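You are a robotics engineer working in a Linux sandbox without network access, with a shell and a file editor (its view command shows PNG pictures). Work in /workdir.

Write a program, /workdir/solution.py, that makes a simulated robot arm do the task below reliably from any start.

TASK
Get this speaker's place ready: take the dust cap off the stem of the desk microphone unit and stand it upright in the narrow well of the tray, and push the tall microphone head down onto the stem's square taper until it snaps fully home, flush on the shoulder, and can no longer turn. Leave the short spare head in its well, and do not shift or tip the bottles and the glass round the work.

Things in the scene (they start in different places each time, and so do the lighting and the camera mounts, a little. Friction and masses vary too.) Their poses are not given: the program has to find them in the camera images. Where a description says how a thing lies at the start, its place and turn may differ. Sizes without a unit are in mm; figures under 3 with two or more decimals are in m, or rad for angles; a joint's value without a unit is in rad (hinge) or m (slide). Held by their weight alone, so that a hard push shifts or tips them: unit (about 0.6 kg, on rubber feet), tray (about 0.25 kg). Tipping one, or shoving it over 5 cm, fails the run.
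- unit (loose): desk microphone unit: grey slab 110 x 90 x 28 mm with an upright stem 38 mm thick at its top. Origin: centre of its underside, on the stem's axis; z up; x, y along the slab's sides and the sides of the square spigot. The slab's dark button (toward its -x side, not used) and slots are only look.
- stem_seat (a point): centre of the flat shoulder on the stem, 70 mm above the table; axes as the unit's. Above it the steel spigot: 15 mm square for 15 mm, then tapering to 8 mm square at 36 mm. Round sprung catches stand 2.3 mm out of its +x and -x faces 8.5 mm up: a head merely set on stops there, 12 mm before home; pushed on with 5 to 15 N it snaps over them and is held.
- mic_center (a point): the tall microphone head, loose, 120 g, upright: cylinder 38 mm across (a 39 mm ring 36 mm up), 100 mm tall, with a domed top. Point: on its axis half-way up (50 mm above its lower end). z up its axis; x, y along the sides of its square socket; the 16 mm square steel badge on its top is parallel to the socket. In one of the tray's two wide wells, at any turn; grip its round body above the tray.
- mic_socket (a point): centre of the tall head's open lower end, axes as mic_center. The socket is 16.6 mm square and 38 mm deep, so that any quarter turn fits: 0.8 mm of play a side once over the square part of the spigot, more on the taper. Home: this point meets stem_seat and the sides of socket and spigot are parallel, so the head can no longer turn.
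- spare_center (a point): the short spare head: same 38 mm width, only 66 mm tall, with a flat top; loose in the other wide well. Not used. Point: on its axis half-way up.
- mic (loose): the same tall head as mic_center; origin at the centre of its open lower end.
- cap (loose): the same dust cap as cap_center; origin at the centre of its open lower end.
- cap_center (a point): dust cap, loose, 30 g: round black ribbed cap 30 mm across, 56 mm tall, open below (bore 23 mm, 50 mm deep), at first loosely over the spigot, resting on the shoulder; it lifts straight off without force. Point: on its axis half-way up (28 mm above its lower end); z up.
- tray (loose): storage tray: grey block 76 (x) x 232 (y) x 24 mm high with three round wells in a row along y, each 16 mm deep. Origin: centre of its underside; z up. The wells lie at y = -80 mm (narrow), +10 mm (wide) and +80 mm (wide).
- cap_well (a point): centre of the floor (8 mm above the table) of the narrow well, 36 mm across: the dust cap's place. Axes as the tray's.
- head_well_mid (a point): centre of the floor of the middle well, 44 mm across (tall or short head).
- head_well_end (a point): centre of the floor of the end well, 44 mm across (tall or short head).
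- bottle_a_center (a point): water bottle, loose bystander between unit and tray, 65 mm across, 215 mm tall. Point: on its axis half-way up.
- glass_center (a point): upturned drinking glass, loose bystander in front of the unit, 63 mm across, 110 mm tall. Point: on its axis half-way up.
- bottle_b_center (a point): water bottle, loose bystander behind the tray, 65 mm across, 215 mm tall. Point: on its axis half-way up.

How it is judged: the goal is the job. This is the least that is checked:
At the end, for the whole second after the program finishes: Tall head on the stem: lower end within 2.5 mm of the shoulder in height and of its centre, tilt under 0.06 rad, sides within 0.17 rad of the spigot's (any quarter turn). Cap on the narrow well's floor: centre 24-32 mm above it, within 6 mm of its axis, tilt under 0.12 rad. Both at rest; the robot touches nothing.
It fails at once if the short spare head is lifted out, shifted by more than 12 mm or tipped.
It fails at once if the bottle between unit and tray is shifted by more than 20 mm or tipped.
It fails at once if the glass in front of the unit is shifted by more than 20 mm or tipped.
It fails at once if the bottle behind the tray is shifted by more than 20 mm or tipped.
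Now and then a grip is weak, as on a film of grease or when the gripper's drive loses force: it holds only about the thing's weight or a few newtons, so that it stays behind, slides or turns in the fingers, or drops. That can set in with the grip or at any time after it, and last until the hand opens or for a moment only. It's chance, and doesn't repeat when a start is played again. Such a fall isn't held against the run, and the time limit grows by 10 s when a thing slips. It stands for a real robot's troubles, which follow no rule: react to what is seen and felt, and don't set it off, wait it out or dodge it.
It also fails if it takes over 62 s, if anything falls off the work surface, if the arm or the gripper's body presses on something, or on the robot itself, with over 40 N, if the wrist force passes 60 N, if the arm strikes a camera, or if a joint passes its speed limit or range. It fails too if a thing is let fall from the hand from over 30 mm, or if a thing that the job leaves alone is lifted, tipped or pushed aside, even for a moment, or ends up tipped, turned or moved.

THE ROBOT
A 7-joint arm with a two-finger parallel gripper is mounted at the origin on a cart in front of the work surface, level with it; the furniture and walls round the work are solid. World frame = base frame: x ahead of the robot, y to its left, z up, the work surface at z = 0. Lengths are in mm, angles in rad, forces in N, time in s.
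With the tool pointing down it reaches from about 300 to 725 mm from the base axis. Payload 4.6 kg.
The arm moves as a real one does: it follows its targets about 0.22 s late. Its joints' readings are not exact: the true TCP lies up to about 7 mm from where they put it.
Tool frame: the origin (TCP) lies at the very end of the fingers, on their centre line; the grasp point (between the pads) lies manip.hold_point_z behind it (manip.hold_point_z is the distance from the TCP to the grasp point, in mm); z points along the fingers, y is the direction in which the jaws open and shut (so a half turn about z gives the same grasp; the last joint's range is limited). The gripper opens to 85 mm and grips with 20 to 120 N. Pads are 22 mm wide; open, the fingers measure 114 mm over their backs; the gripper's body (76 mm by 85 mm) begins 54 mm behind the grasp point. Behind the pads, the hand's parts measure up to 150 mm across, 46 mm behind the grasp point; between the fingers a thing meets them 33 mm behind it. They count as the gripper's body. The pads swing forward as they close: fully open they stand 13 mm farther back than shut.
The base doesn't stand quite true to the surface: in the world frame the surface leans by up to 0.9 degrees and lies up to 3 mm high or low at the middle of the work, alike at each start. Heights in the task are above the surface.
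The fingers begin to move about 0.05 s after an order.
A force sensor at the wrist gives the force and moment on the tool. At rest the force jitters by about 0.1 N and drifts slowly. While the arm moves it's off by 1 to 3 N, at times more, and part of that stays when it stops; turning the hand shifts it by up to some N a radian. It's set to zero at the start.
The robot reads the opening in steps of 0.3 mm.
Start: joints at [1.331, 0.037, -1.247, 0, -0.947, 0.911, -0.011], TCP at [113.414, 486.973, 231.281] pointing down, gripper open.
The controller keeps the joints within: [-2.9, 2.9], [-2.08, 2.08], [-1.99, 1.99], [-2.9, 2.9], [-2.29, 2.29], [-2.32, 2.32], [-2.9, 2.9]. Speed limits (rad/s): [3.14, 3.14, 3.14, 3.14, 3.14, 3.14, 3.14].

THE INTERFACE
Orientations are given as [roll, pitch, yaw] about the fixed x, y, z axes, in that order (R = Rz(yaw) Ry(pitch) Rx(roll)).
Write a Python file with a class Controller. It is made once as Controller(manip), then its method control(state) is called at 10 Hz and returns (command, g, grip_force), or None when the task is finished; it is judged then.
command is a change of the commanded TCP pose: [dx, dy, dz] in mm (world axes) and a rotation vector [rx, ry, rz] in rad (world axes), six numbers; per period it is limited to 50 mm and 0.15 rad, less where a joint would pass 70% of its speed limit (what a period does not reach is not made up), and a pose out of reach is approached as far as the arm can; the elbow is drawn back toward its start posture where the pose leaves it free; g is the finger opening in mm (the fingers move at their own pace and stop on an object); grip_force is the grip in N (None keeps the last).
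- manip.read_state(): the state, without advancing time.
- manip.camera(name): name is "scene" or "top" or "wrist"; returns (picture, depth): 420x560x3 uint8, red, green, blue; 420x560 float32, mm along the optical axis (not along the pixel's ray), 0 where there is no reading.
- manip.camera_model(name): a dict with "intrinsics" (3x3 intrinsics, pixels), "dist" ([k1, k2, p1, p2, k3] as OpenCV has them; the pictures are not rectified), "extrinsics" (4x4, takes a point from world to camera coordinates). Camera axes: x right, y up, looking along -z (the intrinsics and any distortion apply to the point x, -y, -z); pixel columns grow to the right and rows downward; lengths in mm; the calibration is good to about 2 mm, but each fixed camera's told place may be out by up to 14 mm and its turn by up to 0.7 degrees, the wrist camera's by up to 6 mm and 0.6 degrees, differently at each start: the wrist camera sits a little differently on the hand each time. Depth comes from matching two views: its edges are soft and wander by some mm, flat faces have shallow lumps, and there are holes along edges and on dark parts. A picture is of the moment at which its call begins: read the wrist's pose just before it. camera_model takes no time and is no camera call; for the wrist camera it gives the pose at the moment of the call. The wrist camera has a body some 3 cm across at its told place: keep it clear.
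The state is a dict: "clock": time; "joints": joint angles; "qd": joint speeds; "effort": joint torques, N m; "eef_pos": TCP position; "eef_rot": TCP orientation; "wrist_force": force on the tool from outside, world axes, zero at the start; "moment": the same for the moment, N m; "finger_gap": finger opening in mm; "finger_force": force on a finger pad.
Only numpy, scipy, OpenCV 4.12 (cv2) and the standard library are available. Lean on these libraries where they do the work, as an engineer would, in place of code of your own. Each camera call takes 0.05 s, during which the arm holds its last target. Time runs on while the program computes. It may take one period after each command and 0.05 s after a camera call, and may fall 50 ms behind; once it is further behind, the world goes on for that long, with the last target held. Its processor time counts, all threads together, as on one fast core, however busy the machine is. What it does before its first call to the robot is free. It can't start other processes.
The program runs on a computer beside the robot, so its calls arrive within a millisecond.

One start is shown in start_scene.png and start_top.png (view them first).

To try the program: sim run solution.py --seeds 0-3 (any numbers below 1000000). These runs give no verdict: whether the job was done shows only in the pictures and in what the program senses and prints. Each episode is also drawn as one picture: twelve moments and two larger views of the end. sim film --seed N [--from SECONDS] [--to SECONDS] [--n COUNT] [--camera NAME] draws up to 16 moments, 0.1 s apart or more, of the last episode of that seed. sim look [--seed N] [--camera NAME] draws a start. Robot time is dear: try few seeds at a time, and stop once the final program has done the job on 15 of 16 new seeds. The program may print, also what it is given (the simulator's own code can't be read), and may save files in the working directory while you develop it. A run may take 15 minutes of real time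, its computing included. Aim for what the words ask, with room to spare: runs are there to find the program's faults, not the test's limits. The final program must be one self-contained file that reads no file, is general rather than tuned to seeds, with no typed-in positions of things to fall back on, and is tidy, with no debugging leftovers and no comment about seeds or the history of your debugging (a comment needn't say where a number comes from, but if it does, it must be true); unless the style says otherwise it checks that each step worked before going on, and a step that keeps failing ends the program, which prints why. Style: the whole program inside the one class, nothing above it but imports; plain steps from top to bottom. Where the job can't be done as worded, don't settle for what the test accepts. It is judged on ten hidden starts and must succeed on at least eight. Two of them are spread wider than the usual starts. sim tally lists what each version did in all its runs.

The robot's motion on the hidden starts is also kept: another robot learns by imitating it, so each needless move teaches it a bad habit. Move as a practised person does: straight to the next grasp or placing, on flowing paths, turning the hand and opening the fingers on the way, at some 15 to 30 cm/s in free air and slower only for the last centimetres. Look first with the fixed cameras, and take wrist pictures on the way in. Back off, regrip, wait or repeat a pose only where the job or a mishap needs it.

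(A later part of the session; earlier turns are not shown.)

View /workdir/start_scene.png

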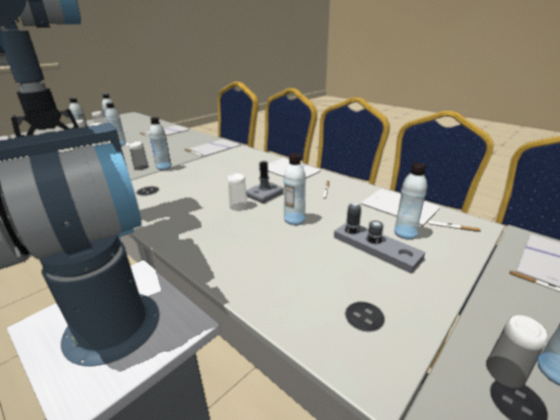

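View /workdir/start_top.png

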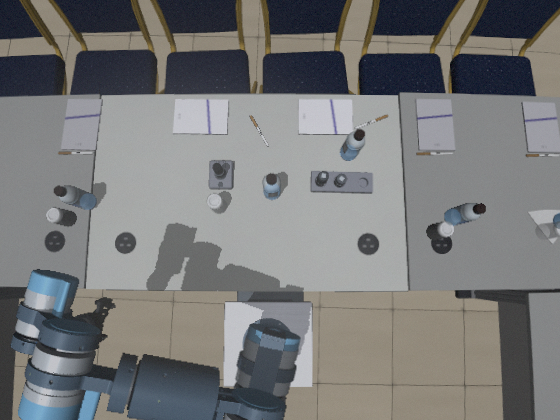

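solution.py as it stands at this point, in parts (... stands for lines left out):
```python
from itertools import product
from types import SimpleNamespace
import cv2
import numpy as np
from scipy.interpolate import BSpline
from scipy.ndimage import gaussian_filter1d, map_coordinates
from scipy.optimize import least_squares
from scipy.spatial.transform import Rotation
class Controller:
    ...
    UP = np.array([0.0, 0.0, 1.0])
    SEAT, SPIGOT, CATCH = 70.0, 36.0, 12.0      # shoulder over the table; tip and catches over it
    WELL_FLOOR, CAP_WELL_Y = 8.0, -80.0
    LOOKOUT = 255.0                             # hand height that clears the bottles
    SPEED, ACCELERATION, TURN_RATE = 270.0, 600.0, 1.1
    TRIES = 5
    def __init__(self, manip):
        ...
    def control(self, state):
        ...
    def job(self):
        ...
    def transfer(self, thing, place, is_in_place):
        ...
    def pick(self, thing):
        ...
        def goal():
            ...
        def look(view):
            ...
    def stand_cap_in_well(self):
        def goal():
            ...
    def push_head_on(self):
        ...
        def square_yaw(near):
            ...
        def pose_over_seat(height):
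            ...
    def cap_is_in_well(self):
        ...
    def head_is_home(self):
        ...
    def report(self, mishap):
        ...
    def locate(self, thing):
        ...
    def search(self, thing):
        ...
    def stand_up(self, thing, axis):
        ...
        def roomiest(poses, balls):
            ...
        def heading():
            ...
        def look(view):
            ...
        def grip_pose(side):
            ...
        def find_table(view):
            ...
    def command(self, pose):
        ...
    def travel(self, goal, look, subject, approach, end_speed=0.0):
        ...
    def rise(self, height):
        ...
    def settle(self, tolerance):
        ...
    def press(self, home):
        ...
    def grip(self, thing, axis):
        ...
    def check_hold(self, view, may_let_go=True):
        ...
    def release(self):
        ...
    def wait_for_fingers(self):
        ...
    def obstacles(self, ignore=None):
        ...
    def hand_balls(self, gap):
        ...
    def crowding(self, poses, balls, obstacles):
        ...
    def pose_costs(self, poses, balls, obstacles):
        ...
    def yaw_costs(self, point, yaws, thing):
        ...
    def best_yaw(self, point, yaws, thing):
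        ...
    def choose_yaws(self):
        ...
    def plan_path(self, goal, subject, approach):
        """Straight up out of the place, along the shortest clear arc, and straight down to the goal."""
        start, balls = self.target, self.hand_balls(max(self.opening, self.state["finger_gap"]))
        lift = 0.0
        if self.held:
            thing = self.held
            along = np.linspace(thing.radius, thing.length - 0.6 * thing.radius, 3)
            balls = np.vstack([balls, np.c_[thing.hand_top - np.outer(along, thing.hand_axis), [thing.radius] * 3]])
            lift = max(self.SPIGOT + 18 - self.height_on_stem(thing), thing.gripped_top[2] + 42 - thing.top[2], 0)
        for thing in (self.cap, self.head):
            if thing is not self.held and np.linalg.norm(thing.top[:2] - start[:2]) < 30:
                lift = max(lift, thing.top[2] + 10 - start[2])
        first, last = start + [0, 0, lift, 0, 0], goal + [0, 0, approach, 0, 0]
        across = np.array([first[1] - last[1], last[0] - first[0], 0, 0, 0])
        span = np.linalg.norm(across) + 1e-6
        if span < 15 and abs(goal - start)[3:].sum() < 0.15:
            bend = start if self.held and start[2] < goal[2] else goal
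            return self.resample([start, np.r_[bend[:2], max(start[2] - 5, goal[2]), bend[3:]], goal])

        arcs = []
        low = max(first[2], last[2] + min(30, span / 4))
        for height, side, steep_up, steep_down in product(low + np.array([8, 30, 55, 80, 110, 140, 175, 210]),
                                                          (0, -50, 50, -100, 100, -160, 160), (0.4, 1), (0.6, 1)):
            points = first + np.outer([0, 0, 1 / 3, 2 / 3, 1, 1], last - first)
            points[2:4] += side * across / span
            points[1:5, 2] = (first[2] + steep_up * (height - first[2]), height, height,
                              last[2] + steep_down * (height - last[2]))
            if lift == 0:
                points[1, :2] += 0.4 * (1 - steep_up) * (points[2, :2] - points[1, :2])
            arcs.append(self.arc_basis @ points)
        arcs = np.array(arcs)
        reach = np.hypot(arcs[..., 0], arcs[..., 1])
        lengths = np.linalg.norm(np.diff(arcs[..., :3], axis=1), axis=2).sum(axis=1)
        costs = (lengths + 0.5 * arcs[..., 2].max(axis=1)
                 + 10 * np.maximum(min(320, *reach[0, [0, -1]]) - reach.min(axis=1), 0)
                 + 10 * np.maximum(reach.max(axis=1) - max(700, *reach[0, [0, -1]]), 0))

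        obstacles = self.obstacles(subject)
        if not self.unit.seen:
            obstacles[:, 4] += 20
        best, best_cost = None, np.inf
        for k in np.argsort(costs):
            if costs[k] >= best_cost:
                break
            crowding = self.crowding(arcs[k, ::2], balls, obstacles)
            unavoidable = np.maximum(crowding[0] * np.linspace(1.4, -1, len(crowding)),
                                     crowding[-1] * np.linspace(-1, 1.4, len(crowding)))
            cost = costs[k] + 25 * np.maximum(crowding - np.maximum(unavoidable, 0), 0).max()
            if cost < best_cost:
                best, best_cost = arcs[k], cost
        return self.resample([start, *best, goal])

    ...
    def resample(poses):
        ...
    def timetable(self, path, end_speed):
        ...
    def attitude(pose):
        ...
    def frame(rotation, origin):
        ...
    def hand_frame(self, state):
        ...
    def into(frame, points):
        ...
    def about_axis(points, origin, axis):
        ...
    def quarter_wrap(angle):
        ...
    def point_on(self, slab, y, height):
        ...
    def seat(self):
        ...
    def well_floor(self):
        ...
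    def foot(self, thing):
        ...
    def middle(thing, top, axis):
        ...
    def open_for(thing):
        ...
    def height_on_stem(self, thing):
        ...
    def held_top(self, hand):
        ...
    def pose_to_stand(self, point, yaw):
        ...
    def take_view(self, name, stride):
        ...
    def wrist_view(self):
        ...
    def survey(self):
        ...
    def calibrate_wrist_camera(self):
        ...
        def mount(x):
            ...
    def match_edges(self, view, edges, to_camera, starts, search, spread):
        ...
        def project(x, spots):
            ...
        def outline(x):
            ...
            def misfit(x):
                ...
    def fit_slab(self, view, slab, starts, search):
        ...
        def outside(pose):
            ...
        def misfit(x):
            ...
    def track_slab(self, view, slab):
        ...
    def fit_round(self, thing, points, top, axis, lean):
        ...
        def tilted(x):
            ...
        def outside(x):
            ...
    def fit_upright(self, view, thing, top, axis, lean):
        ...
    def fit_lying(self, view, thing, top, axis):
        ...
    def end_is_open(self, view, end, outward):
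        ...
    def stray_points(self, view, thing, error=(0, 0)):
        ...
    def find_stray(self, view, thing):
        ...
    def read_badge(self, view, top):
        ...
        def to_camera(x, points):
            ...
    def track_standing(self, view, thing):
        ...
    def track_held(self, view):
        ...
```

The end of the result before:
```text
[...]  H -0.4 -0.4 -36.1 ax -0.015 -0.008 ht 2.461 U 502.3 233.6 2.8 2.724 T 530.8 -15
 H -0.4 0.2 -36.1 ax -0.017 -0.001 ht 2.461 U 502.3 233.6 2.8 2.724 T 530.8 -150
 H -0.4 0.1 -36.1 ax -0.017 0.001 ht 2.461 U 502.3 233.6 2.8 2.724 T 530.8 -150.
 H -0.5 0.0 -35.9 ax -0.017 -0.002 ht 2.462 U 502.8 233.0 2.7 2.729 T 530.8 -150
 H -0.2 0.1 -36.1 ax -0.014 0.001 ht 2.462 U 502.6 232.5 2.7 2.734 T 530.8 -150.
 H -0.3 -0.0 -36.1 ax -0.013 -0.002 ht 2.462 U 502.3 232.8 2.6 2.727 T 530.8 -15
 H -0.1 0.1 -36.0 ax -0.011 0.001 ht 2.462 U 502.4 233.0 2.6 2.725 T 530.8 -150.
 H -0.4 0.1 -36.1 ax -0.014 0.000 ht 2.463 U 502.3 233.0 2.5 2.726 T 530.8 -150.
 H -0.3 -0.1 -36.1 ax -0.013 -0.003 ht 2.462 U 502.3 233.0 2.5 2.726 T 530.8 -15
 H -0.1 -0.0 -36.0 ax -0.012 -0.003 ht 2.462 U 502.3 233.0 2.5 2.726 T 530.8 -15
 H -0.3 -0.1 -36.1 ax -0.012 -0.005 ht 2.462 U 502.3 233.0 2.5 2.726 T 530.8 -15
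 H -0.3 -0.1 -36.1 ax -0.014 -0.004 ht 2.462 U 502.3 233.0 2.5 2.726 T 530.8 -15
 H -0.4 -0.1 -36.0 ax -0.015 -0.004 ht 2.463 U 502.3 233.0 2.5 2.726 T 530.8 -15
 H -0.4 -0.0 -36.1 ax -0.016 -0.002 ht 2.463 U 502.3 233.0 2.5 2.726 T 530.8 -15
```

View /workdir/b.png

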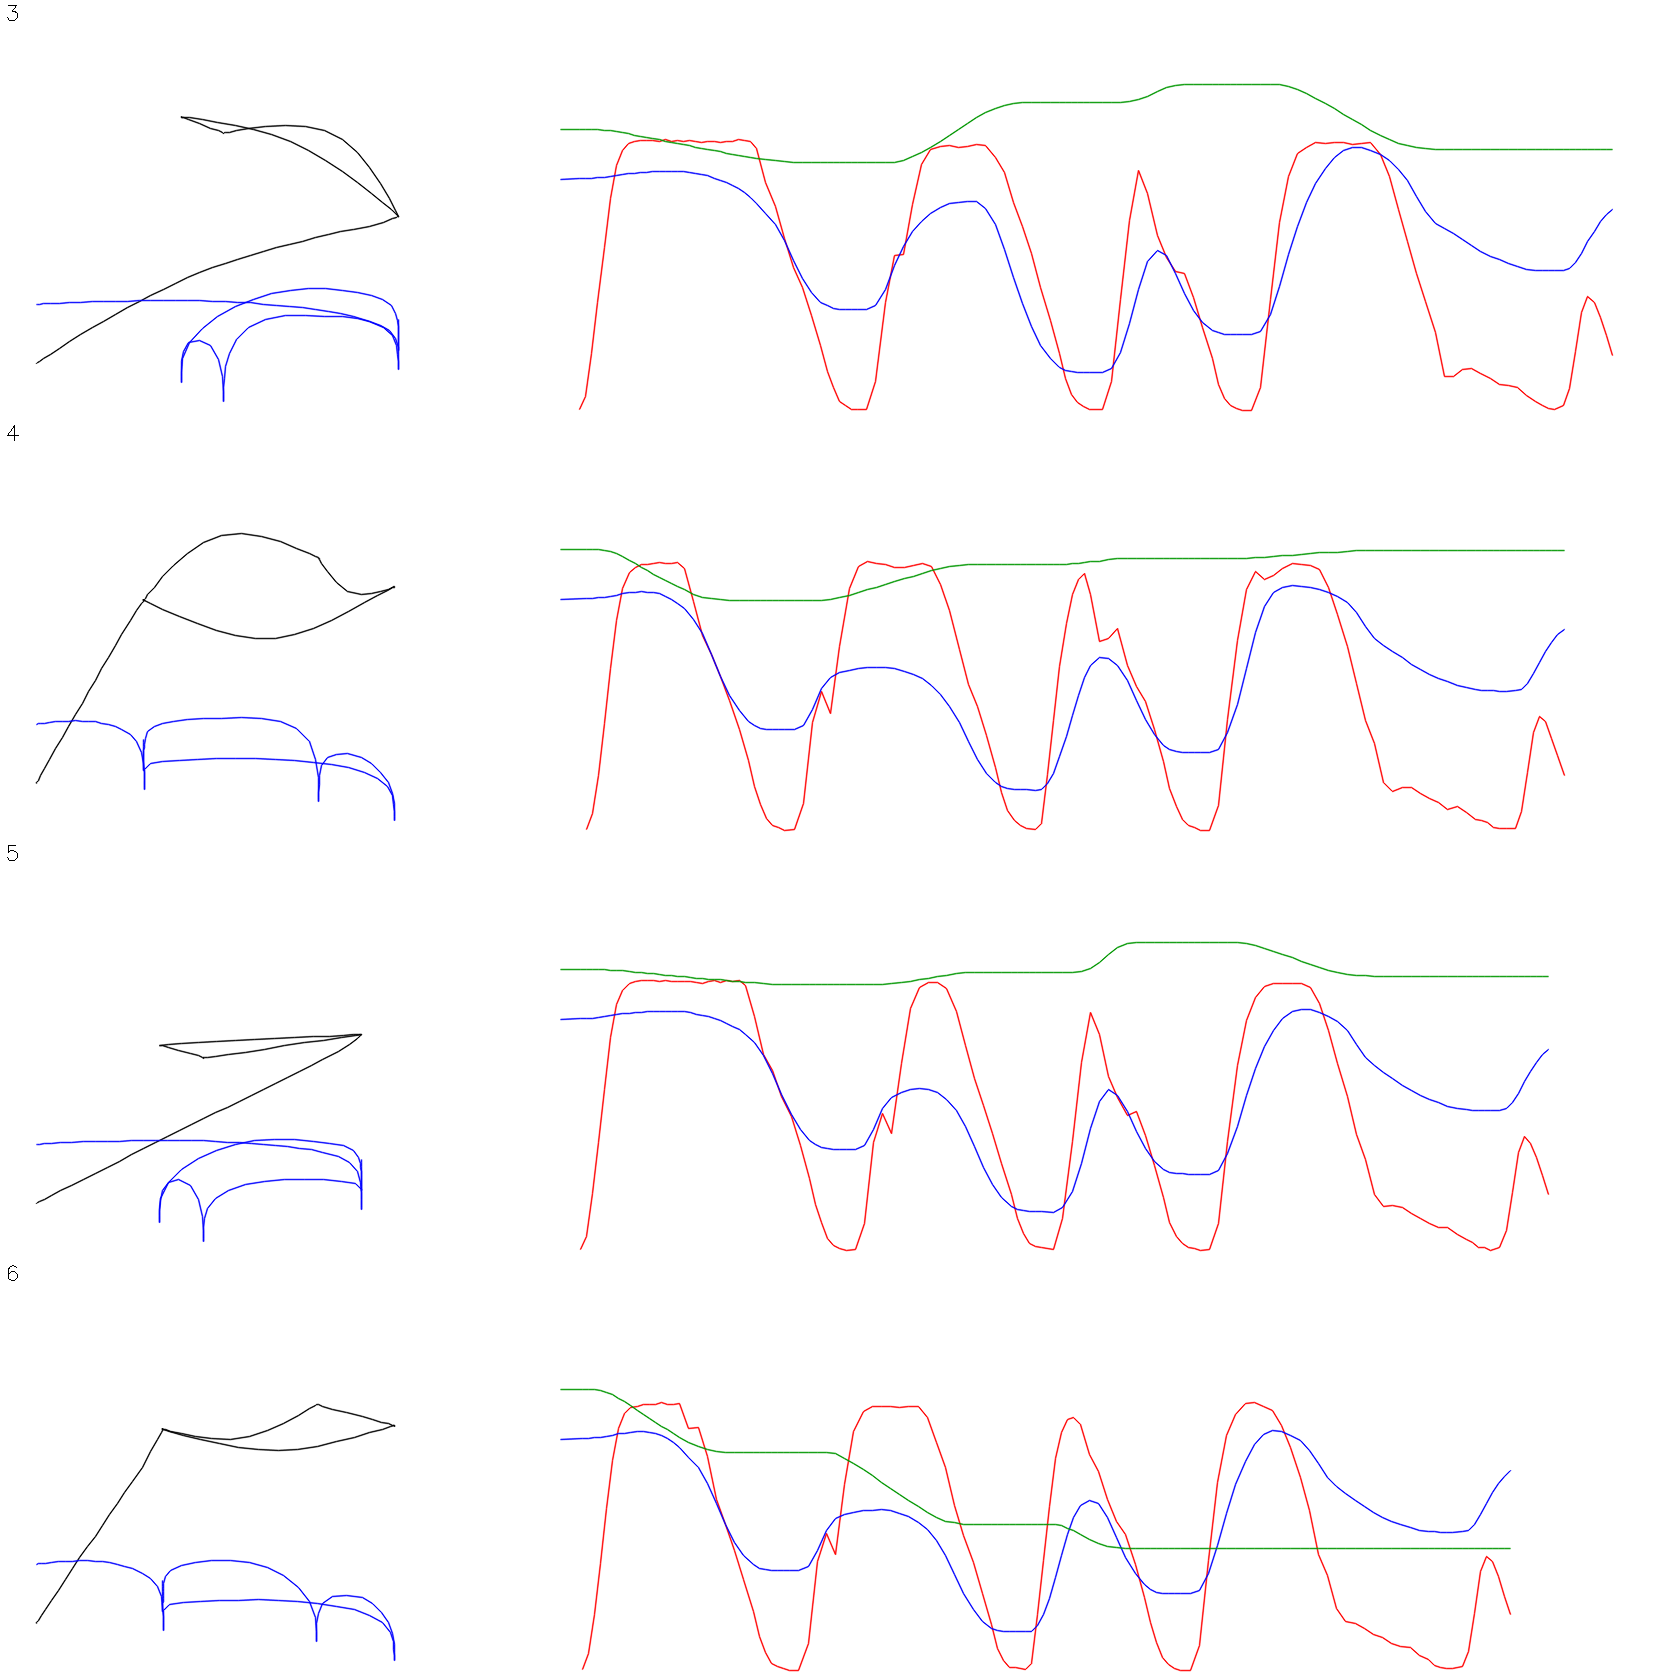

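```bash
cd /workdir; python3 - <<'E'
s=open('solution.py').read()
def rep(a,b):
    global s
    assert s.count(a)==1,a
    s=s.replace(a,b)
rep("low = max(first[2], last[2] + min(30, span / 4))","low = max(first[2] + min(25, lift), last[2] + min(30, span / 4))")
rep("points[1:5, 2] = (first[2] + steep_up * (height - first[2]), height, height,","points[1:5, 2] = (first[2] + max(min(25, lift), steep_up * (height - first[2])), height, height,")
open('solution.py','w').write(s)
E
cat > inj.py <<'E'
Logged = Controller
class Controller(Logged):
    n=0
    def control(s, st):
        r=Logged.control(s,st)
        h=s.held
        if r is not None and h is not None and h.name==WHO and s.n<2 and (s.n or np.hypot(*(h.top-h.gripped_top)[:2])>DIST):
            s.n+=1; return r[0],2*h.radius+5,r[2]
        return r
E
cat > goi <<'E'
#!/bin/bash
cd /workdir; (cat solution.py tail.py; echo "WHO='$2';DIST=$3"; cat inj.py) > dbg.py; sim run dbg.py --seeds $1
E
chmod +x goi; ./goi 6 cap 120; ./goi 7 head 150
```

```text
seed 6: stopped at 31.87 s: the force at the wrist passed 60 N (31.87 s, 0.8 s of it while the program computed)
  peaks (forces smoothed over 0.04 s; joint_speed as a share of its limit): {'wrist_N': 61.41, 'joint_speed': 0.51}
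  printed:
    log /workdir/r/007
    6.0 s: the cap slipped from the fingers
    15.2 s: the fingers missed the cap
    15.2 s: the cap is not in its place yet
    18.4 s: the fingers missed the cap
    18.4 s: the cap is not in its place yet
    18.6 s: the cap was not seen clearly
    30.4 s: the cap is not in its place yet
seed 6 drawn, picture: /workdir/pics/film_20_6.png
1 run
seed 7: ran (31.31 s, 0.06 s of it while the program computed)
  peaks (forces smoothed over 0.04 s; joint_speed as a share of its limit): {'wrist_N': 25.66, 'joint_speed': 0.42}
  printed:
    log /workdir/r/008
    13.1 s: the head slipped from the fingers
    22.5 s: the head is not in its place yet
    Done: the cap stands in its well and the head is home.
seed 7 drawn, picture: /workdir/pics/film_21_7.png
1 run
```

View /workdir/pics/film_20_6.png

View /workdir/pics/film_21_7.png

```bash
cd /workdir; awk '$1>5.5' r/007/log | awk 'NR%3==0' | sed 's/transfe.//; s/ U .* c / c /; s/ h .* J/ J/' | cut -c1-220
```

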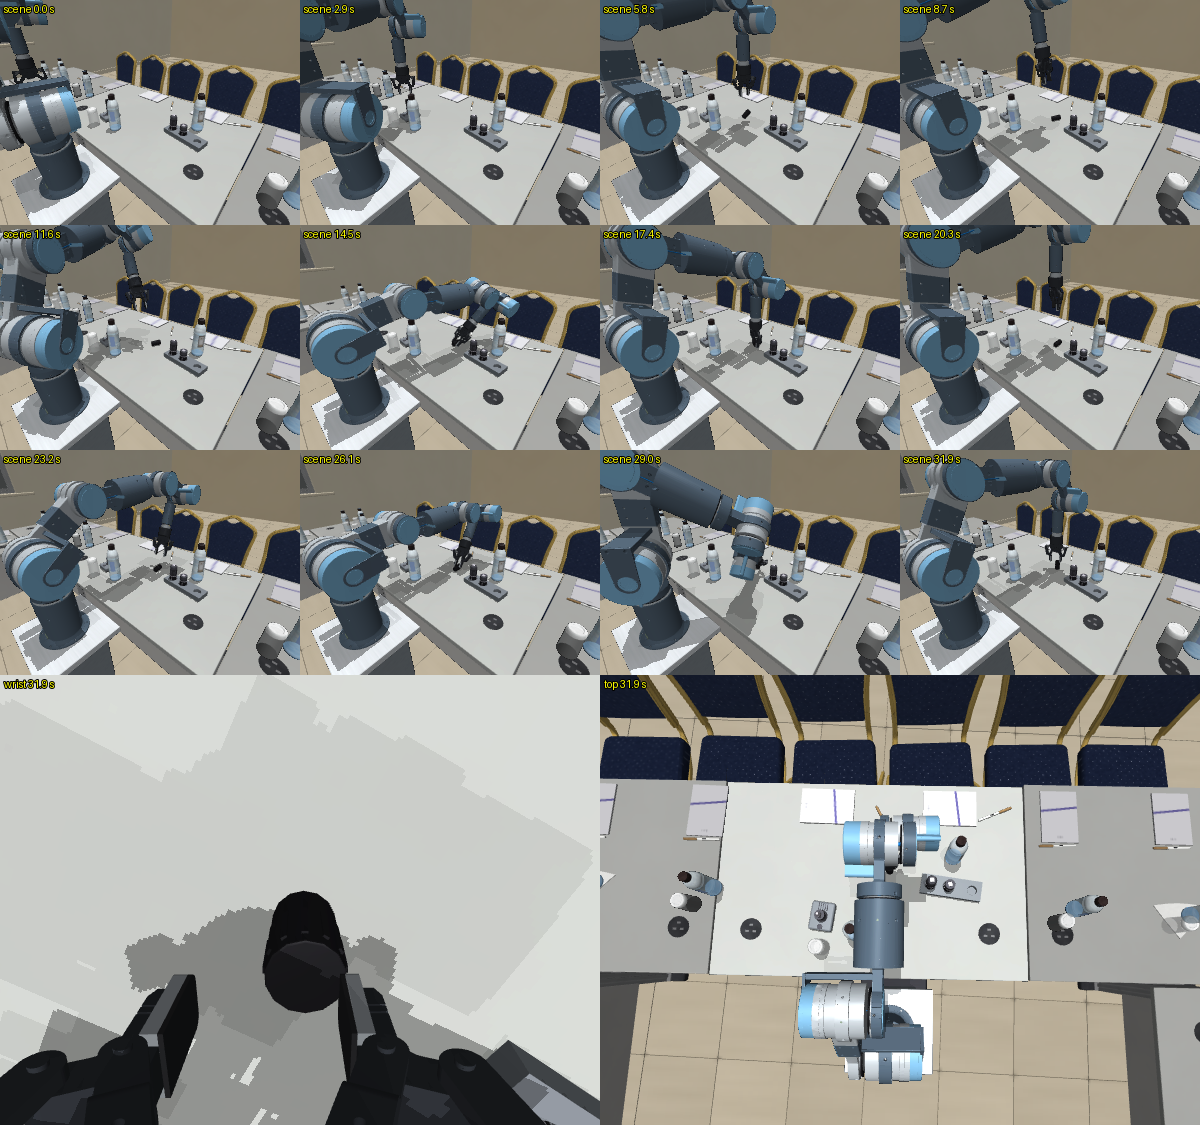

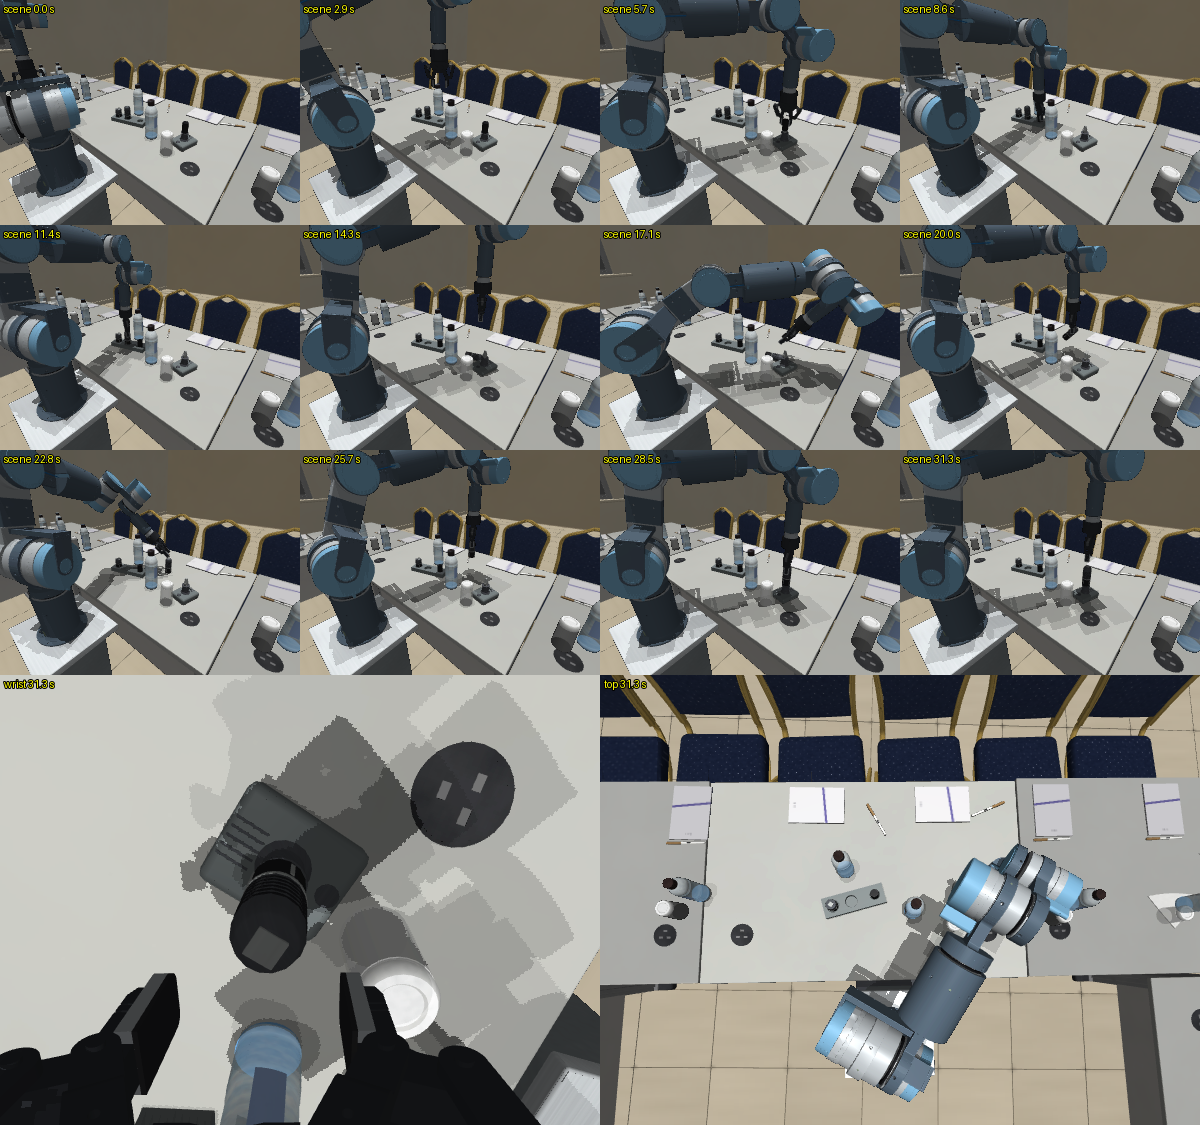

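```text
5.90 stand_c/travel | p 519.0 9.8 188.9 y 1.19 | t 534.2 -94.0 186.5 1.26 | F 0.5 0.7 -0.1 | g 29.1 0 | 28ms | H -0.7 0.2 -23.3 ax -0.011 -0.015 ht 0.000 c 519.0 9.1 212.2 J 0.01 0.09 -1.28 0.00 -0.91 0.86 -1.18
6.30 stand_c/travel/check_h/wait_fo | p 532.9 -83.5 187.8 y 1.25 | t 534.2 -94.0 186.5 1.26 | F 0.0 -0.8 0.2 | g 20.8 0 | 0ms |  c 526.7 -30.5 213.1 J -0.17 0.16 -1.23 -0.00 -0.88 0.88 -1.42
6.65 locate/search/rise | p 534.1 -93.2 187.0 y 1.26 | t 534.2 -94.0 201.9 1.26 | F -0.0 -0.1 -0.4 | g 52.1 0 | 0ms |  c 526.7 -30.5 213.1 J -0.18 0.16 -1.22 -0.00 -0.87 0.89 -1.44
6.95 locate/search/rise | p 534.7 -93.8 203.8 y 1.26 | t 534.2 -94.0 237.2 1.26 | F 0.0 0.2 0.5 | g 52.1 0 | 0ms |  c 526.7 -30.5 213.1 J -0.18 0.17 -1.18 -0.00 -0.87 0.92 -1.45
7.25 locate/search/rise | p 534.6 -93.9 235.3 y 1.26 | t 534.2 -94.0 253.5 1.26 | F -0.0 -0.0 -0.5 | g 52.1 0 | 0ms |  c 526.7 -30.5 213.1 J -0.18 0.17 -1.11 -0.00 -0.88 0.98 -1.45
7.55 locate/search | p 534.3 -93.9 251.9 y 1.26 | t 534.2 -94.0 255.0 1.26 | F 0.1 -0.3 -0.2 | g 52.1 0 | 74ms |  c 526.7 -30.5 213.1 J -0.18 0.18 -1.07 -0.00 -0.88 1.01 -1.45
7.95 locate/stand_u/travel | p 533.6 -92.7 255.7 y 1.26 | t 520.5 -69.2 266.0 1.38 | F 0.3 -0.9 0.1 | g 52.1 0 | 0ms |  c 612.6 -4.2 21.0 J -0.18 0.18 -1.07 -0.00 -0.88 1.02 -1.45
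8.25 locate/stand_u/travel | p 520.3 -68.7 265.8 y 1.39 | t 500.1 -32.3 274.7 1.70 | F 0.7 0.2 -1.5 | g 52.1 0 | 1ms |  c 612.6 -4.2 21.0 J -0.11 0.13 -1.09 -0.03 -0.91 1.02 -1.52
8.55 locate/stand_u/travel | p 500.6 -32.7 274.5 y 1.69 | t 478.5 6.9 276.7 2.02 | F -1.1 -0.0 0.7 | g 52.1 0 | 0ms |  c 612.6 -4.2 21.0 J 0.03 0.04 -1.17 -0.11 -0.95 0.98 -1.70
8.85 locate/stand_u/travel | p 479.1 6.3 277.0 y 2.01 | t 455.4 48.8 271.5 2.34 | F -1.9 -0.3 0.3 | g 52.1 0 | 0ms |  c 612.6 -4.2 21.0 J 0.19 -0.09 -1.29 -0.19 -0.99 0.90 -1.89
9.15 locate/stand_u/travel | p 456.4 46.9 272.3 y 2.32 | t 438.3 79.7 259.5 2.57 | F -2.9 0.1 0.1 | g 52.1 0 | 0ms |  c 612.6 -4.2 21.0 J 0.35 -0.25 -1.45 -0.25 -1.04 0.79 -2.05
9.45 locate/stand_u/travel | p 439.4 77.2 260.6 y 2.55 | t 432.4 90.4 243.6 2.65 | F -2.9 -0.2 -0.7 | g 52.1 0 | 1ms |  c 612.6 -4.2 21.0 J 0.47 -0.38 -1.59 -0.29 -1.08 0.69 -2.16
9.75 locate/stand_u/settle | p 433.0 89.2 245.6 y 2.64 | t 432.3 90.7 239.8 2.66 | F -3.1 -1.4 -1.0 | g 52.1 0 | 0ms |  c 612.6 -4.2 21.0 J 0.52 -0.44 -1.67 -0.30 -1.09 0.63 -2.20
10.10 locate/stand_u/travel | p 433.2 90.1 240.2 y 2.65 | t 450.9 81.6 243.2 2.45 | F -3.3 -0.6 -0.5 | g 52.1 0 | 0ms |  c 616.1 0.6 21.5 J 0.52 -0.44 -1.68 -0.30 -1.09 0.62 -2.20
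10.40 locate/stand_u/travel | p 449.5 81.6 242.8 y 2.45 | t 467.0 73.8 245.1 2.12 | F -3.2 -0.7 -1.3 | g 52.1 0 | 1ms |  c 616.1 0.6 21.5 J 0.55 -0.34 -1.62 -0.36 -1.06 0.67 -1.99
10.70 locate/stand_u/travel | p 466.1 73.4 245.1 y 2.14 | t 481.6 66.7 246.4 1.80 | F -1.0 -1.6 -1.2 | g 52.1 0 | 1ms |  c 616.1 0.6 21.5 J 0.58 -0.17 -1.49 -0.43 -1.02 0.78 -1.67
11.00 locate/stand_u/travel | p 480.9 67.1 246.8 y 1.81 | t 496.5 59.4 247.1 1.47 | F -1.2 -0.4 -0.1 | g 52.1 0 | 1ms |  c 616.1 0.6 21.5 J 0.57 0.04 -1.32 -0.47 -0.98 0.93 -1.38
11.30 locate/stand_u/travel | p 496.2 59.5 248.0 y 1.49 | t 512.4 51.6 246.0 1.14 | F -1.1 -1.1 -1.1 | g 52.1 0 | 0ms |  c 616.1 0.6 21.5 J 0.51 0.27 -1.09 -0.47 -0.93 1.11 -1.13
11.70 locate/stand_u/travel | p 515.7 50.3 245.3 y 1.08 | t 534.0 39.9 236.5 0.70 | F 1.1 -1.0 -1.3 | g 52.1 0 | 36ms |  c 614.9 -0.4 20.1 J 0.41 0.57 -0.76 -0.43 -0.83 1.39 -0.87
12.15 locate/stand_u/travel | p 537.5 39.6 234.3 y 0.64 | t 552.5 28.3 217.0 0.27 | F 0.6 -1.6 -1.0 | g 52.1 0 | 20ms |  c 611.5 -4.1 10.7 J 0.26 0.92 -0.36 -0.33 -0.65 1.77 -0.57
12.60 locate/stand_u/travel | p 546.0 27.6 209.0 y 0.24 | t 573.8 16.8 177.9 -0.17 | F 0.6 -3.4 -1.2 | g 52.1 0 | 19ms |  c 611.5 -4.1 10.7 J 0.10 1.22 -0.10 -0.13 -0.25 2.27 -0.21
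13.05 locate/stand_u/travel | p 547.6 15.5 157.0 y -0.19 | t 592.1 8.0 66.4 -0.52 | F 0.6 -3.2 -1.9 | g 52.1 0 | 30ms |  c 610.0 -1.8 19.1 J -0.07 1.38 -0.01 0.19 -0.20 2.32 0.24
13.50 locate/stand_u/travel | p 561.6 8.9 63.2 y -0.44 | t 593.2 7.5 21.4 -0.48 | F -0.8 -2.8 -2.0 | g 52.1 0 | 33ms |  c 612.3 -2.7 18.1 J -0.17 1.35 -0.19 0.31 -0.34 1.99 0.42
13.95 locate/stand_u/grip/settle | p 563.1 7.8 22.3 y -0.43 | t 593.1 7.0 13.8 -0.49 | F -0.4 -3.2 -1.7 | g 52.1 0 | 0ms |  c 612.1 -3.1 17.9 J -0.16 1.36 -0.25 0.28 -0.34 1.91 0.38
14.25 locate/stand_u/grip/settle | p 562.9 7.9 16.2 y -0.44 | t 593.1 7.0 13.8 -0.49 | F -0.2 -3.4 -1.2 | g 52.1 0 | 0ms |  c 612.1 -3.1 17.9 J -0.16 1.36 -0.26 0.28 -0.34 1.90 0.38
14.55 locate/stand_u/grip/settle | p 563.3 7.5 15.9 y -0.44 | t 593.1 7.0 13.8 -0.49 | F -0.4 -3.2 -1.3 | g 52.1 0 | 0ms |  c 612.1 -3.1 17.9 J -0.16 1.36 -0.26 0.28 -0.33 1.90 0.38
14.85 locate/stand_u/grip/wait_fo | p 563.3 7.4 15.9 y -0.44 | t 593.1 7.0 13.8 -0.49 | F -0.3 -3.1 -1.2 | g 46.2 0 | 0ms |  c 612.1 -3.1 17.9 J -0.16 1.35 -0.27 0.28 -0.33 1.90 0.38
15.15 locate/stand_u/grip/wait_fo | p 563.1 7.3 16.3 y -0.44 | t 593.1 7.0 13.8 -0.49 | F -0.1 -3.2 -1.1 | g 40.3 0 | 0ms |  c 612.1 -3.1 17.9 J -0.16 1.35 -0.27 0.28 -0.33 1.91 0.38
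15.60 pick/travel | p 563.0 7.0 20.8 y -0.44 | t 594.6 6.1 66.9 -0.49 | F 0.1 -3.2 -2.8 | g 52.1 0 | 31ms |  c 604.4 -1.0 31.1 J -0.16 1.35 -0.27 0.28 -0.33 1.91 0.38
16.05 pick/travel | p 568.5 6.4 69.8 y -0.45 | t 601.3 2.5 72.4 -0.50 | F -0.2 -3.7 -0.2 | g 52.1 0 | 36ms |  c 605.0 0.9 32.1 J -0.15 1.04 -0.53 0.22 -0.49 1.65 0.37
16.50 pick/travel | p 574.1 3.2 71.9 y -0.47 | t 604.2 0.8 26.4 -0.50 | F 0.4 -3.5 0.6 | g 52.1 0 | 33ms |  c 603.9 0.8 33.6 J -0.06 0.49 -1.13 0.07 -0.64 1.05 0.41
16.95 pick/travel | p 574.1 1.4 25.2 y -0.47 | t 601.0 0.9 2.8 -0.50 | F 1.0 -4.1 0.7 | g 52.1 0 | 34ms |  c 601.0 0.9 33.8 J -0.01 0.33 -1.40 -0.00 -0.65 0.77 0.46
17.30 pick/grip/settle | p 572.4 1.6 6.9 y -0.46 | t 601.0 0.9 2.8 -0.50 | F 0.8 -3.8 0.3 | g 52.1 0 | 0ms |  c 601.0 0.9 33.8 J -0.00 0.34 -1.43 -0.00 -0.64 0.73 0.46
17.60 pick/grip/settle | p 570.7 1.7 4.0 y -0.46 | t 601.0 0.9 2.8 -0.50 | F 0.8 -4.1 -0.0 | g 52.1 0 | 0ms |  c 601.0 0.9 33.8 J -0.00 0.35 -1.43 -0.00 -0.65 0.72 0.46
17.90 pick/grip/wait_fo | p 571.1 1.7 4.3 y -0.46 | t 601.0 0.9 2.8 -0.50 | F 1.1 -4.2 0.1 | g 52.1 0 | 0ms |  c 601.0 0.9 33.8 J -0.00 0.35 -1.42 -0.00 -0.66 0.71 0.46
18.20 pick/grip/wait_fo | p 571.4 1.7 4.7 y -0.46 | t 601.0 0.9 2.8 -0.50 | F 0.1 -3.8 4.9 | g 36.3 26 | 0ms |  c 601.0 0.9 33.8 J -0.00 0.35 -1.42 -0.00 -0.67 0.71 0.46
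18.60 locate/search/rise | p 571.1 1.7 4.3 y -0.46 | t 599.9 -1.3 10.1 -0.50 | F 1.2 -3.9 -0.1 | g 52.1 0 | 32ms |  c 599.9 -1.3 33.8 J -0.00 0.35 -1.41 -0.00 -0.68 0.70 0.46
18.95 locate/search/rise | p 570.0 -0.1 13.6 y -0.46 | t 599.9 -1.3 64.0 -0.50 | F 0.7 -3.7 -0.5 | g 52.1 0 | 0ms |  c 599.9 -1.3 33.8 J -0.01 0.34 -1.40 -0.00 -0.70 0.71 0.46
19.25 locate/search/rise | p 570.8 -0.6 65.9 y -0.46 | t 599.9 -1.3 139.1 -0.50 | F 0.1 -3.9 -1.4 | g 52.1 0 | 1ms |  c 599.9 -1.3 33.8 J -0.01 0.30 -1.34 -0.00 -0.74 0.77 0.46
19.55 locate/search/rise | p 571.2 -0.6 137.3 y -0.46 | t 599.9 -1.3 195.8 -0.50 | F 1.3 -4.3 0.2 | g 52.1 0 | 0ms |  c 599.9 -1.3 33.8 J -0.01 0.26 -1.23 -0.00 -0.78 0.88 0.46
19.85 locate/search/rise | p 570.8 -0.6 194.6 y -0.46 | t 599.9 -1.3 233.6 -0.50 | F 1.8 -3.5 -0.7 | g 52.1 0 | 0ms |  c 599.9 -1.3 33.8 J -0.01 0.25 -1.12 -0.00 -0.80 0.97 0.46
20.15 locate/search/rise | p 570.5 -0.5 233.1 y -0.46 | t 599.9 -1.3 252.3 -0.50 | F 1.2 -3.4 0.8 | g 52.1 0 | 0ms |  c 599.9 -1.3 33.8 J -0.01 0.26 -1.04 -0.00 -0.81 1.05 0.46
20.45 locate/search | p 570.2 -0.6 252.1 y -0.46 | t 599.9 -1.3 255.0 -0.50 | F 1.3 -3.5 0.4 | g 52.1 0 | 59ms |  c 599.9 -1.3 33.8 J -0.01 0.27 -0.99 -0.00 -0.81 1.08 0.45
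20.85 locate/stand_u/travel | p 570.7 -1.1 257.4 y -0.45 | t 616.8 0.7 262.0 -0.30 | F 0.1 -4.1 0.0 | g 52.1 0 | 1ms |  c 619.9 1.8 21.7 J -0.01 0.28 -0.96 -0.00 -0.81 1.10 0.44
21.15 locate/stand_u/travel | p 586.9 1.3 263.1 y -0.27 | t 637.3 3.1 232.7 -0.04 | F 0.4 -3.6 -0.1 | g 52.1 0 | 1ms |  c 619.9 1.8 21.7 J -0.02 0.49 -0.72 0.02 -0.74 1.31 0.25
21.45 locate/stand_u/travel | p 606.8 2.7 233.1 y -0.03 | t 645.6 4.1 169.8 0.06 | F 2.1 -2.2 0.7 | g 52.1 0 | 0ms |  c 619.9 1.8 21.7 J -0.01 0.78 -0.46 0.00 -0.60 1.57 0.02
21.75 locate/stand_u/travel | p 615.1 4.1 175.6 y 0.09 | t 647.4 4.3 124.6 0.09 | F 0.5 -2.9 0.2 | g 52.1 0 | 1ms |  c 619.9 1.8 21.7 J 0.01 0.90 -0.43 -0.02 -0.53 1.61 -0.09
22.05 locate/stand_u/travel | p 617.5 5.0 129.7 y 0.12 | t 647.7 4.4 98.2 0.09 | F 1.2 -2.8 -0.9 | g 52.1 0 | 0ms |  c 619.9 1.8 21.7 J 0.02 0.93 -0.48 -0.03 -0.52 1.56 -0.11
22.35 locate/stand_u/travel | p 617.9 5.1 102.4 y 0.13 | t 647.8 4.4 90.6 0.09 | F 0.3 -2.6 -0.8 | g 52.1 0 | 1ms |  c 619.9 1.8 21.7 J 0.02 0.94 -0.52 -0.03 -0.52 1.51 -0.12
22.65 locate/stand_u/settle | p 618.4 5.1 93.3 y 0.13 | t 647.8 4.4 90.6 0.09 | F 1.0 -2.2 -0.9 | g 52.1 0 | 0ms |  c 619.9 1.8 21.7 J 0.02 0.94 -0.54 -0.03 -0.52 1.50 -0.12
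22.95 locate/stand_u/settle | p 618.1 5.1 92.3 y 0.13 | t 647.8 4.4 90.6 0.09 | F 1.0 -2.4 -0.7 | g 52.1 0 | 0ms |  c 619.9 1.8 21.7 J 0.02 0.94 -0.54 -0.03 -0.52 1.49 -0.12
23.25 locate/stand_u/travel | p 617.6 5.1 91.8 y 0.13 | t 640.3 3.7 94.8 0.09 | F 1.0 -2.5 -0.7 | g 52.1 0 | 102ms |  c 620.1 2.3 18.8 J 0.02 0.94 -0.54 -0.03 -0.52 1.49 -0.12
23.75 locate/stand_u/travel | p 606.6 3.8 97.2 y 0.13 | t 598.6 0.3 71.0 0.10 | F 0.8 -2.9 -1.4 | g 52.1 0 | 23ms |  c 619.9 2.4 18.8 J 0.02 1.08 -0.37 -0.04 -0.47 1.68 -0.12
24.20 locate/stand_u/travel | p 592.3 1.8 70.0 y 0.14 | t 598.1 0.7 22.7 0.10 | F 0.6 -2.7 -1.6 | g 52.1 0 | 37ms |  c 619.3 2.9 18.1 J 0.03 1.38 -0.11 -0.07 -0.14 2.12 -0.14
24.65 locate/stand_u/grip/settle | p 589.7 2.5 30.9 y 0.14 | t 597.9 0.8 14.1 0.10 | F 0.4 -2.1 -1.4 | g 52.1 0 | 0ms |  c 619.3 2.9 18.0 J 0.03 1.40 -0.16 -0.06 -0.15 2.06 -0.13
24.95 locate/stand_u/grip/settle | p 589.1 2.3 24.0 y 0.14 | t 597.9 0.8 14.1 0.10 | F 0.5 -2.6 -1.3 | g 52.1 0 | 0ms |  c 619.3 2.9 18.0 J 0.03 1.40 -0.16 -0.06 -0.17 2.04 -0.13
25.25 locate/stand_u/grip/settle | p 589.4 2.2 23.7 y 0.14 | t 597.9 0.8 14.1 0.10 | F 0.5 -2.6 -1.2 | g 52.1 0 | 0ms |  c 619.3 2.9 18.0 J 0.03 1.41 -0.16 -0.06 -0.18 2.03 -0.13
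25.55 locate/stand_u/grip/wait_fo | p 589.5 2.2 23.7 y 0.14 | t 597.9 0.8 14.1 0.10 | F 0.4 -2.5 -1.4 | g 46.2 0 | 0ms |  c 619.3 2.9 18.0 J 0.03 1.41 -0.15 -0.06 -0.18 2.03 -0.13
25.85 locate/stand_u/travel | p 589.5 2.2 23.9 y 0.14 | t 597.9 0.8 23.3 0.10 | F 0.3 -2.9 1.1 | g 26.2 29 | 50ms | H 27.3 0.0 -12.9 ax 0.794 0.030 ht 0.000 c 618.8 6.2 18.1 J 0.03 1.41 -0.15 -0.06 -0.19 2.03 -0.13
26.30 locate/stand_u/travel | p 589.5 2.1 44.2 y 0.15 | t 599.8 0.5 80.8 0.15 | F 0.7 -2.4 -3.3 | g 25.9 29 | 27ms | H 27.3 0.0 -12.9 ax 0.794 0.030 ht 0.000 c 618.8 6.1 38.4 J 0.03 1.40 -0.12 -0.06 -0.19 2.06 -0.13
26.75 locate/stand_u/travel | p 597.6 0.6 88.9 y 0.19 | t 604.1 -0.1 87.5 0.25 | F 1.1 -2.0 -0.5 | g 25.9 29 | 28ms | H 27.3 0.0 -12.9 ax 0.794 0.030 ht 0.000 c 627.3 6.0 88.9 J 0.03 0.98 -0.53 -0.06 -0.46 1.61 -0.17
27.20 locate/stand_u/travel | p 601.7 0.3 95.6 y 0.28 | t 608.3 -0.7 88.4 0.35 | F 1.3 -2.3 -0.4 | g 25.9 29 | 26ms | H 27.3 0.0 -12.9 ax 0.794 0.030 ht 0.000 c 628.5 7.9 107.1 J -0.01 0.41 -1.17 -0.00 -0.60 1.00 -0.29
27.65 locate/stand_u/travel | p 603.6 2.0 94.1 y 0.38 | t 612.5 -1.3 82.9 0.45 | F 2.4 -1.2 0.8 | g 25.9 29 | 24ms | H 27.3 0.0 -12.9 ax 0.794 0.030 ht 0.000 c 622.7 9.4 116.2 J -0.17 -0.05 -1.73 0.23 -0.64 0.52 -0.62
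28.10 locate/stand_u/travel | p 600.8 5.8 73.3 y 0.46 | t 614.5 -1.6 37.2 0.50 | F 1.3 0.7 2.5 | g 25.9 29 | 26ms | H 27.3 0.0 -12.9 ax 0.794 0.030 ht 0.000 c 612.4 10.9 100.7 J -0.47 -0.13 -1.97 0.70 -0.91 0.08 -1.24
28.55 locate/stand_u/settle | p 602.3 5.2 39.2 y 0.48 | t 614.5 -1.6 29.9 0.50 | F 1.2 -1.3 1.7 | g 25.9 29 | 3ms | H 27.3 0.0 -12.9 ax 0.794 0.030 ht 0.000 c 611.2 10.7 75.6 J -0.62 0.06 -1.98 0.93 -1.16 -0.20 -1.62
28.85 locate/stand_u/settle | p 602.0 5.3 32.9 y 0.48 | t 614.5 -1.6 29.9 0.50 | F 1.4 -1.6 2.1 | g 25.9 29 | 0ms | H 27.3 0.0 -12.9 ax 0.794 0.030 ht 0.000 c 611.2 10.7 75.6 J -0.62 0.08 -1.99 0.95 -1.17 -0.22 -1.65
29.15 locate/stand_u/settle | p 601.8 5.4 32.2 y 0.48 | t 614.5 -1.6 29.9 0.50 | F 1.2 -1.8 2.0 | g 25.9 29 | 0ms | H 27.3 0.0 -12.9 ax 0.794 0.030 ht 0.000 c 611.2 10.7 75.6 J -0.62 0.08 -1.99 0.95 -1.17 -0.22 -1.65
29.45 locate/stand_u/release/wait_fo | p 601.8 5.5 32.1 y 0.48 | t 614.5 -1.6 29.9 0.50 | F 1.2 -1.6 2.5 | g 32.0 0 | 0ms |  c 610.6 9.4 60.7 J -0.62 0.08 -1.99 0.95 -1.17 -0.22 -1.65
29.75 locate/stand_u/rise | p 601.7 5.8 33.4 y 0.47 | t 614.5 -1.6 55.0 0.50 | F 1.8 -1.5 1.9 | g 52.1 0 | 0ms |  c 610.6 9.4 60.7 J -0.62 0.08 -1.99 0.95 -1.17 -0.22 -1.65
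30.05 locate/stand_u/rise | p 601.8 5.2 55.5 y 0.48 | t 614.5 -1.6 73.6 0.50 | F 1.6 -1.2 2.0 | g 52.1 0 | 0ms |  c 610.6 9.4 60.7 J -0.62 0.03 -1.96 0.91 -1.20 -0.22 -1.58
30.35 pick/travel | p 601.9 5.4 73.8 y 0.48 | t 613.2 -0.3 84.0 0.50 | F 1.3 -1.8 2.4 | g 52.1 0 | 87ms |  c 602.0 10.0 58.2 J -0.61 0.00 -1.94 0.88 -1.23 -0.21 -1.53
30.85 pick/travel | p 598.0 11.6 85.7 y 0.48 | t 607.7 4.8 94.7 0.50 | F 1.5 -2.3 1.1 | g 52.1 0 | 23ms |  c 602.8 10.8 59.3 J -0.50 0.00 -1.80 0.69 -1.24 -0.17 -1.26
31.30 pick/travel | p 590.7 16.8 89.1 y 0.50 | t 603.6 11.6 71.7 0.50 | F 1.4 -1.4 0.4 | g 52.1 0 | 28ms |  c 604.2 12.0 60.7 J -0.17 0.22 -1.34 0.23 -1.21 0.17 -0.70
31.75 pick/travel | p 589.9 20.9 61.6 y 0.49 | t 604.7 13.2 33.0 0.50 | F 1.0 -1.5 0.1 | g 52.1 0 | 30ms |  c 604.9 13.5 60.4 J 0.01 0.54 -0.98 0.02 -1.10 0.57 -0.48
```

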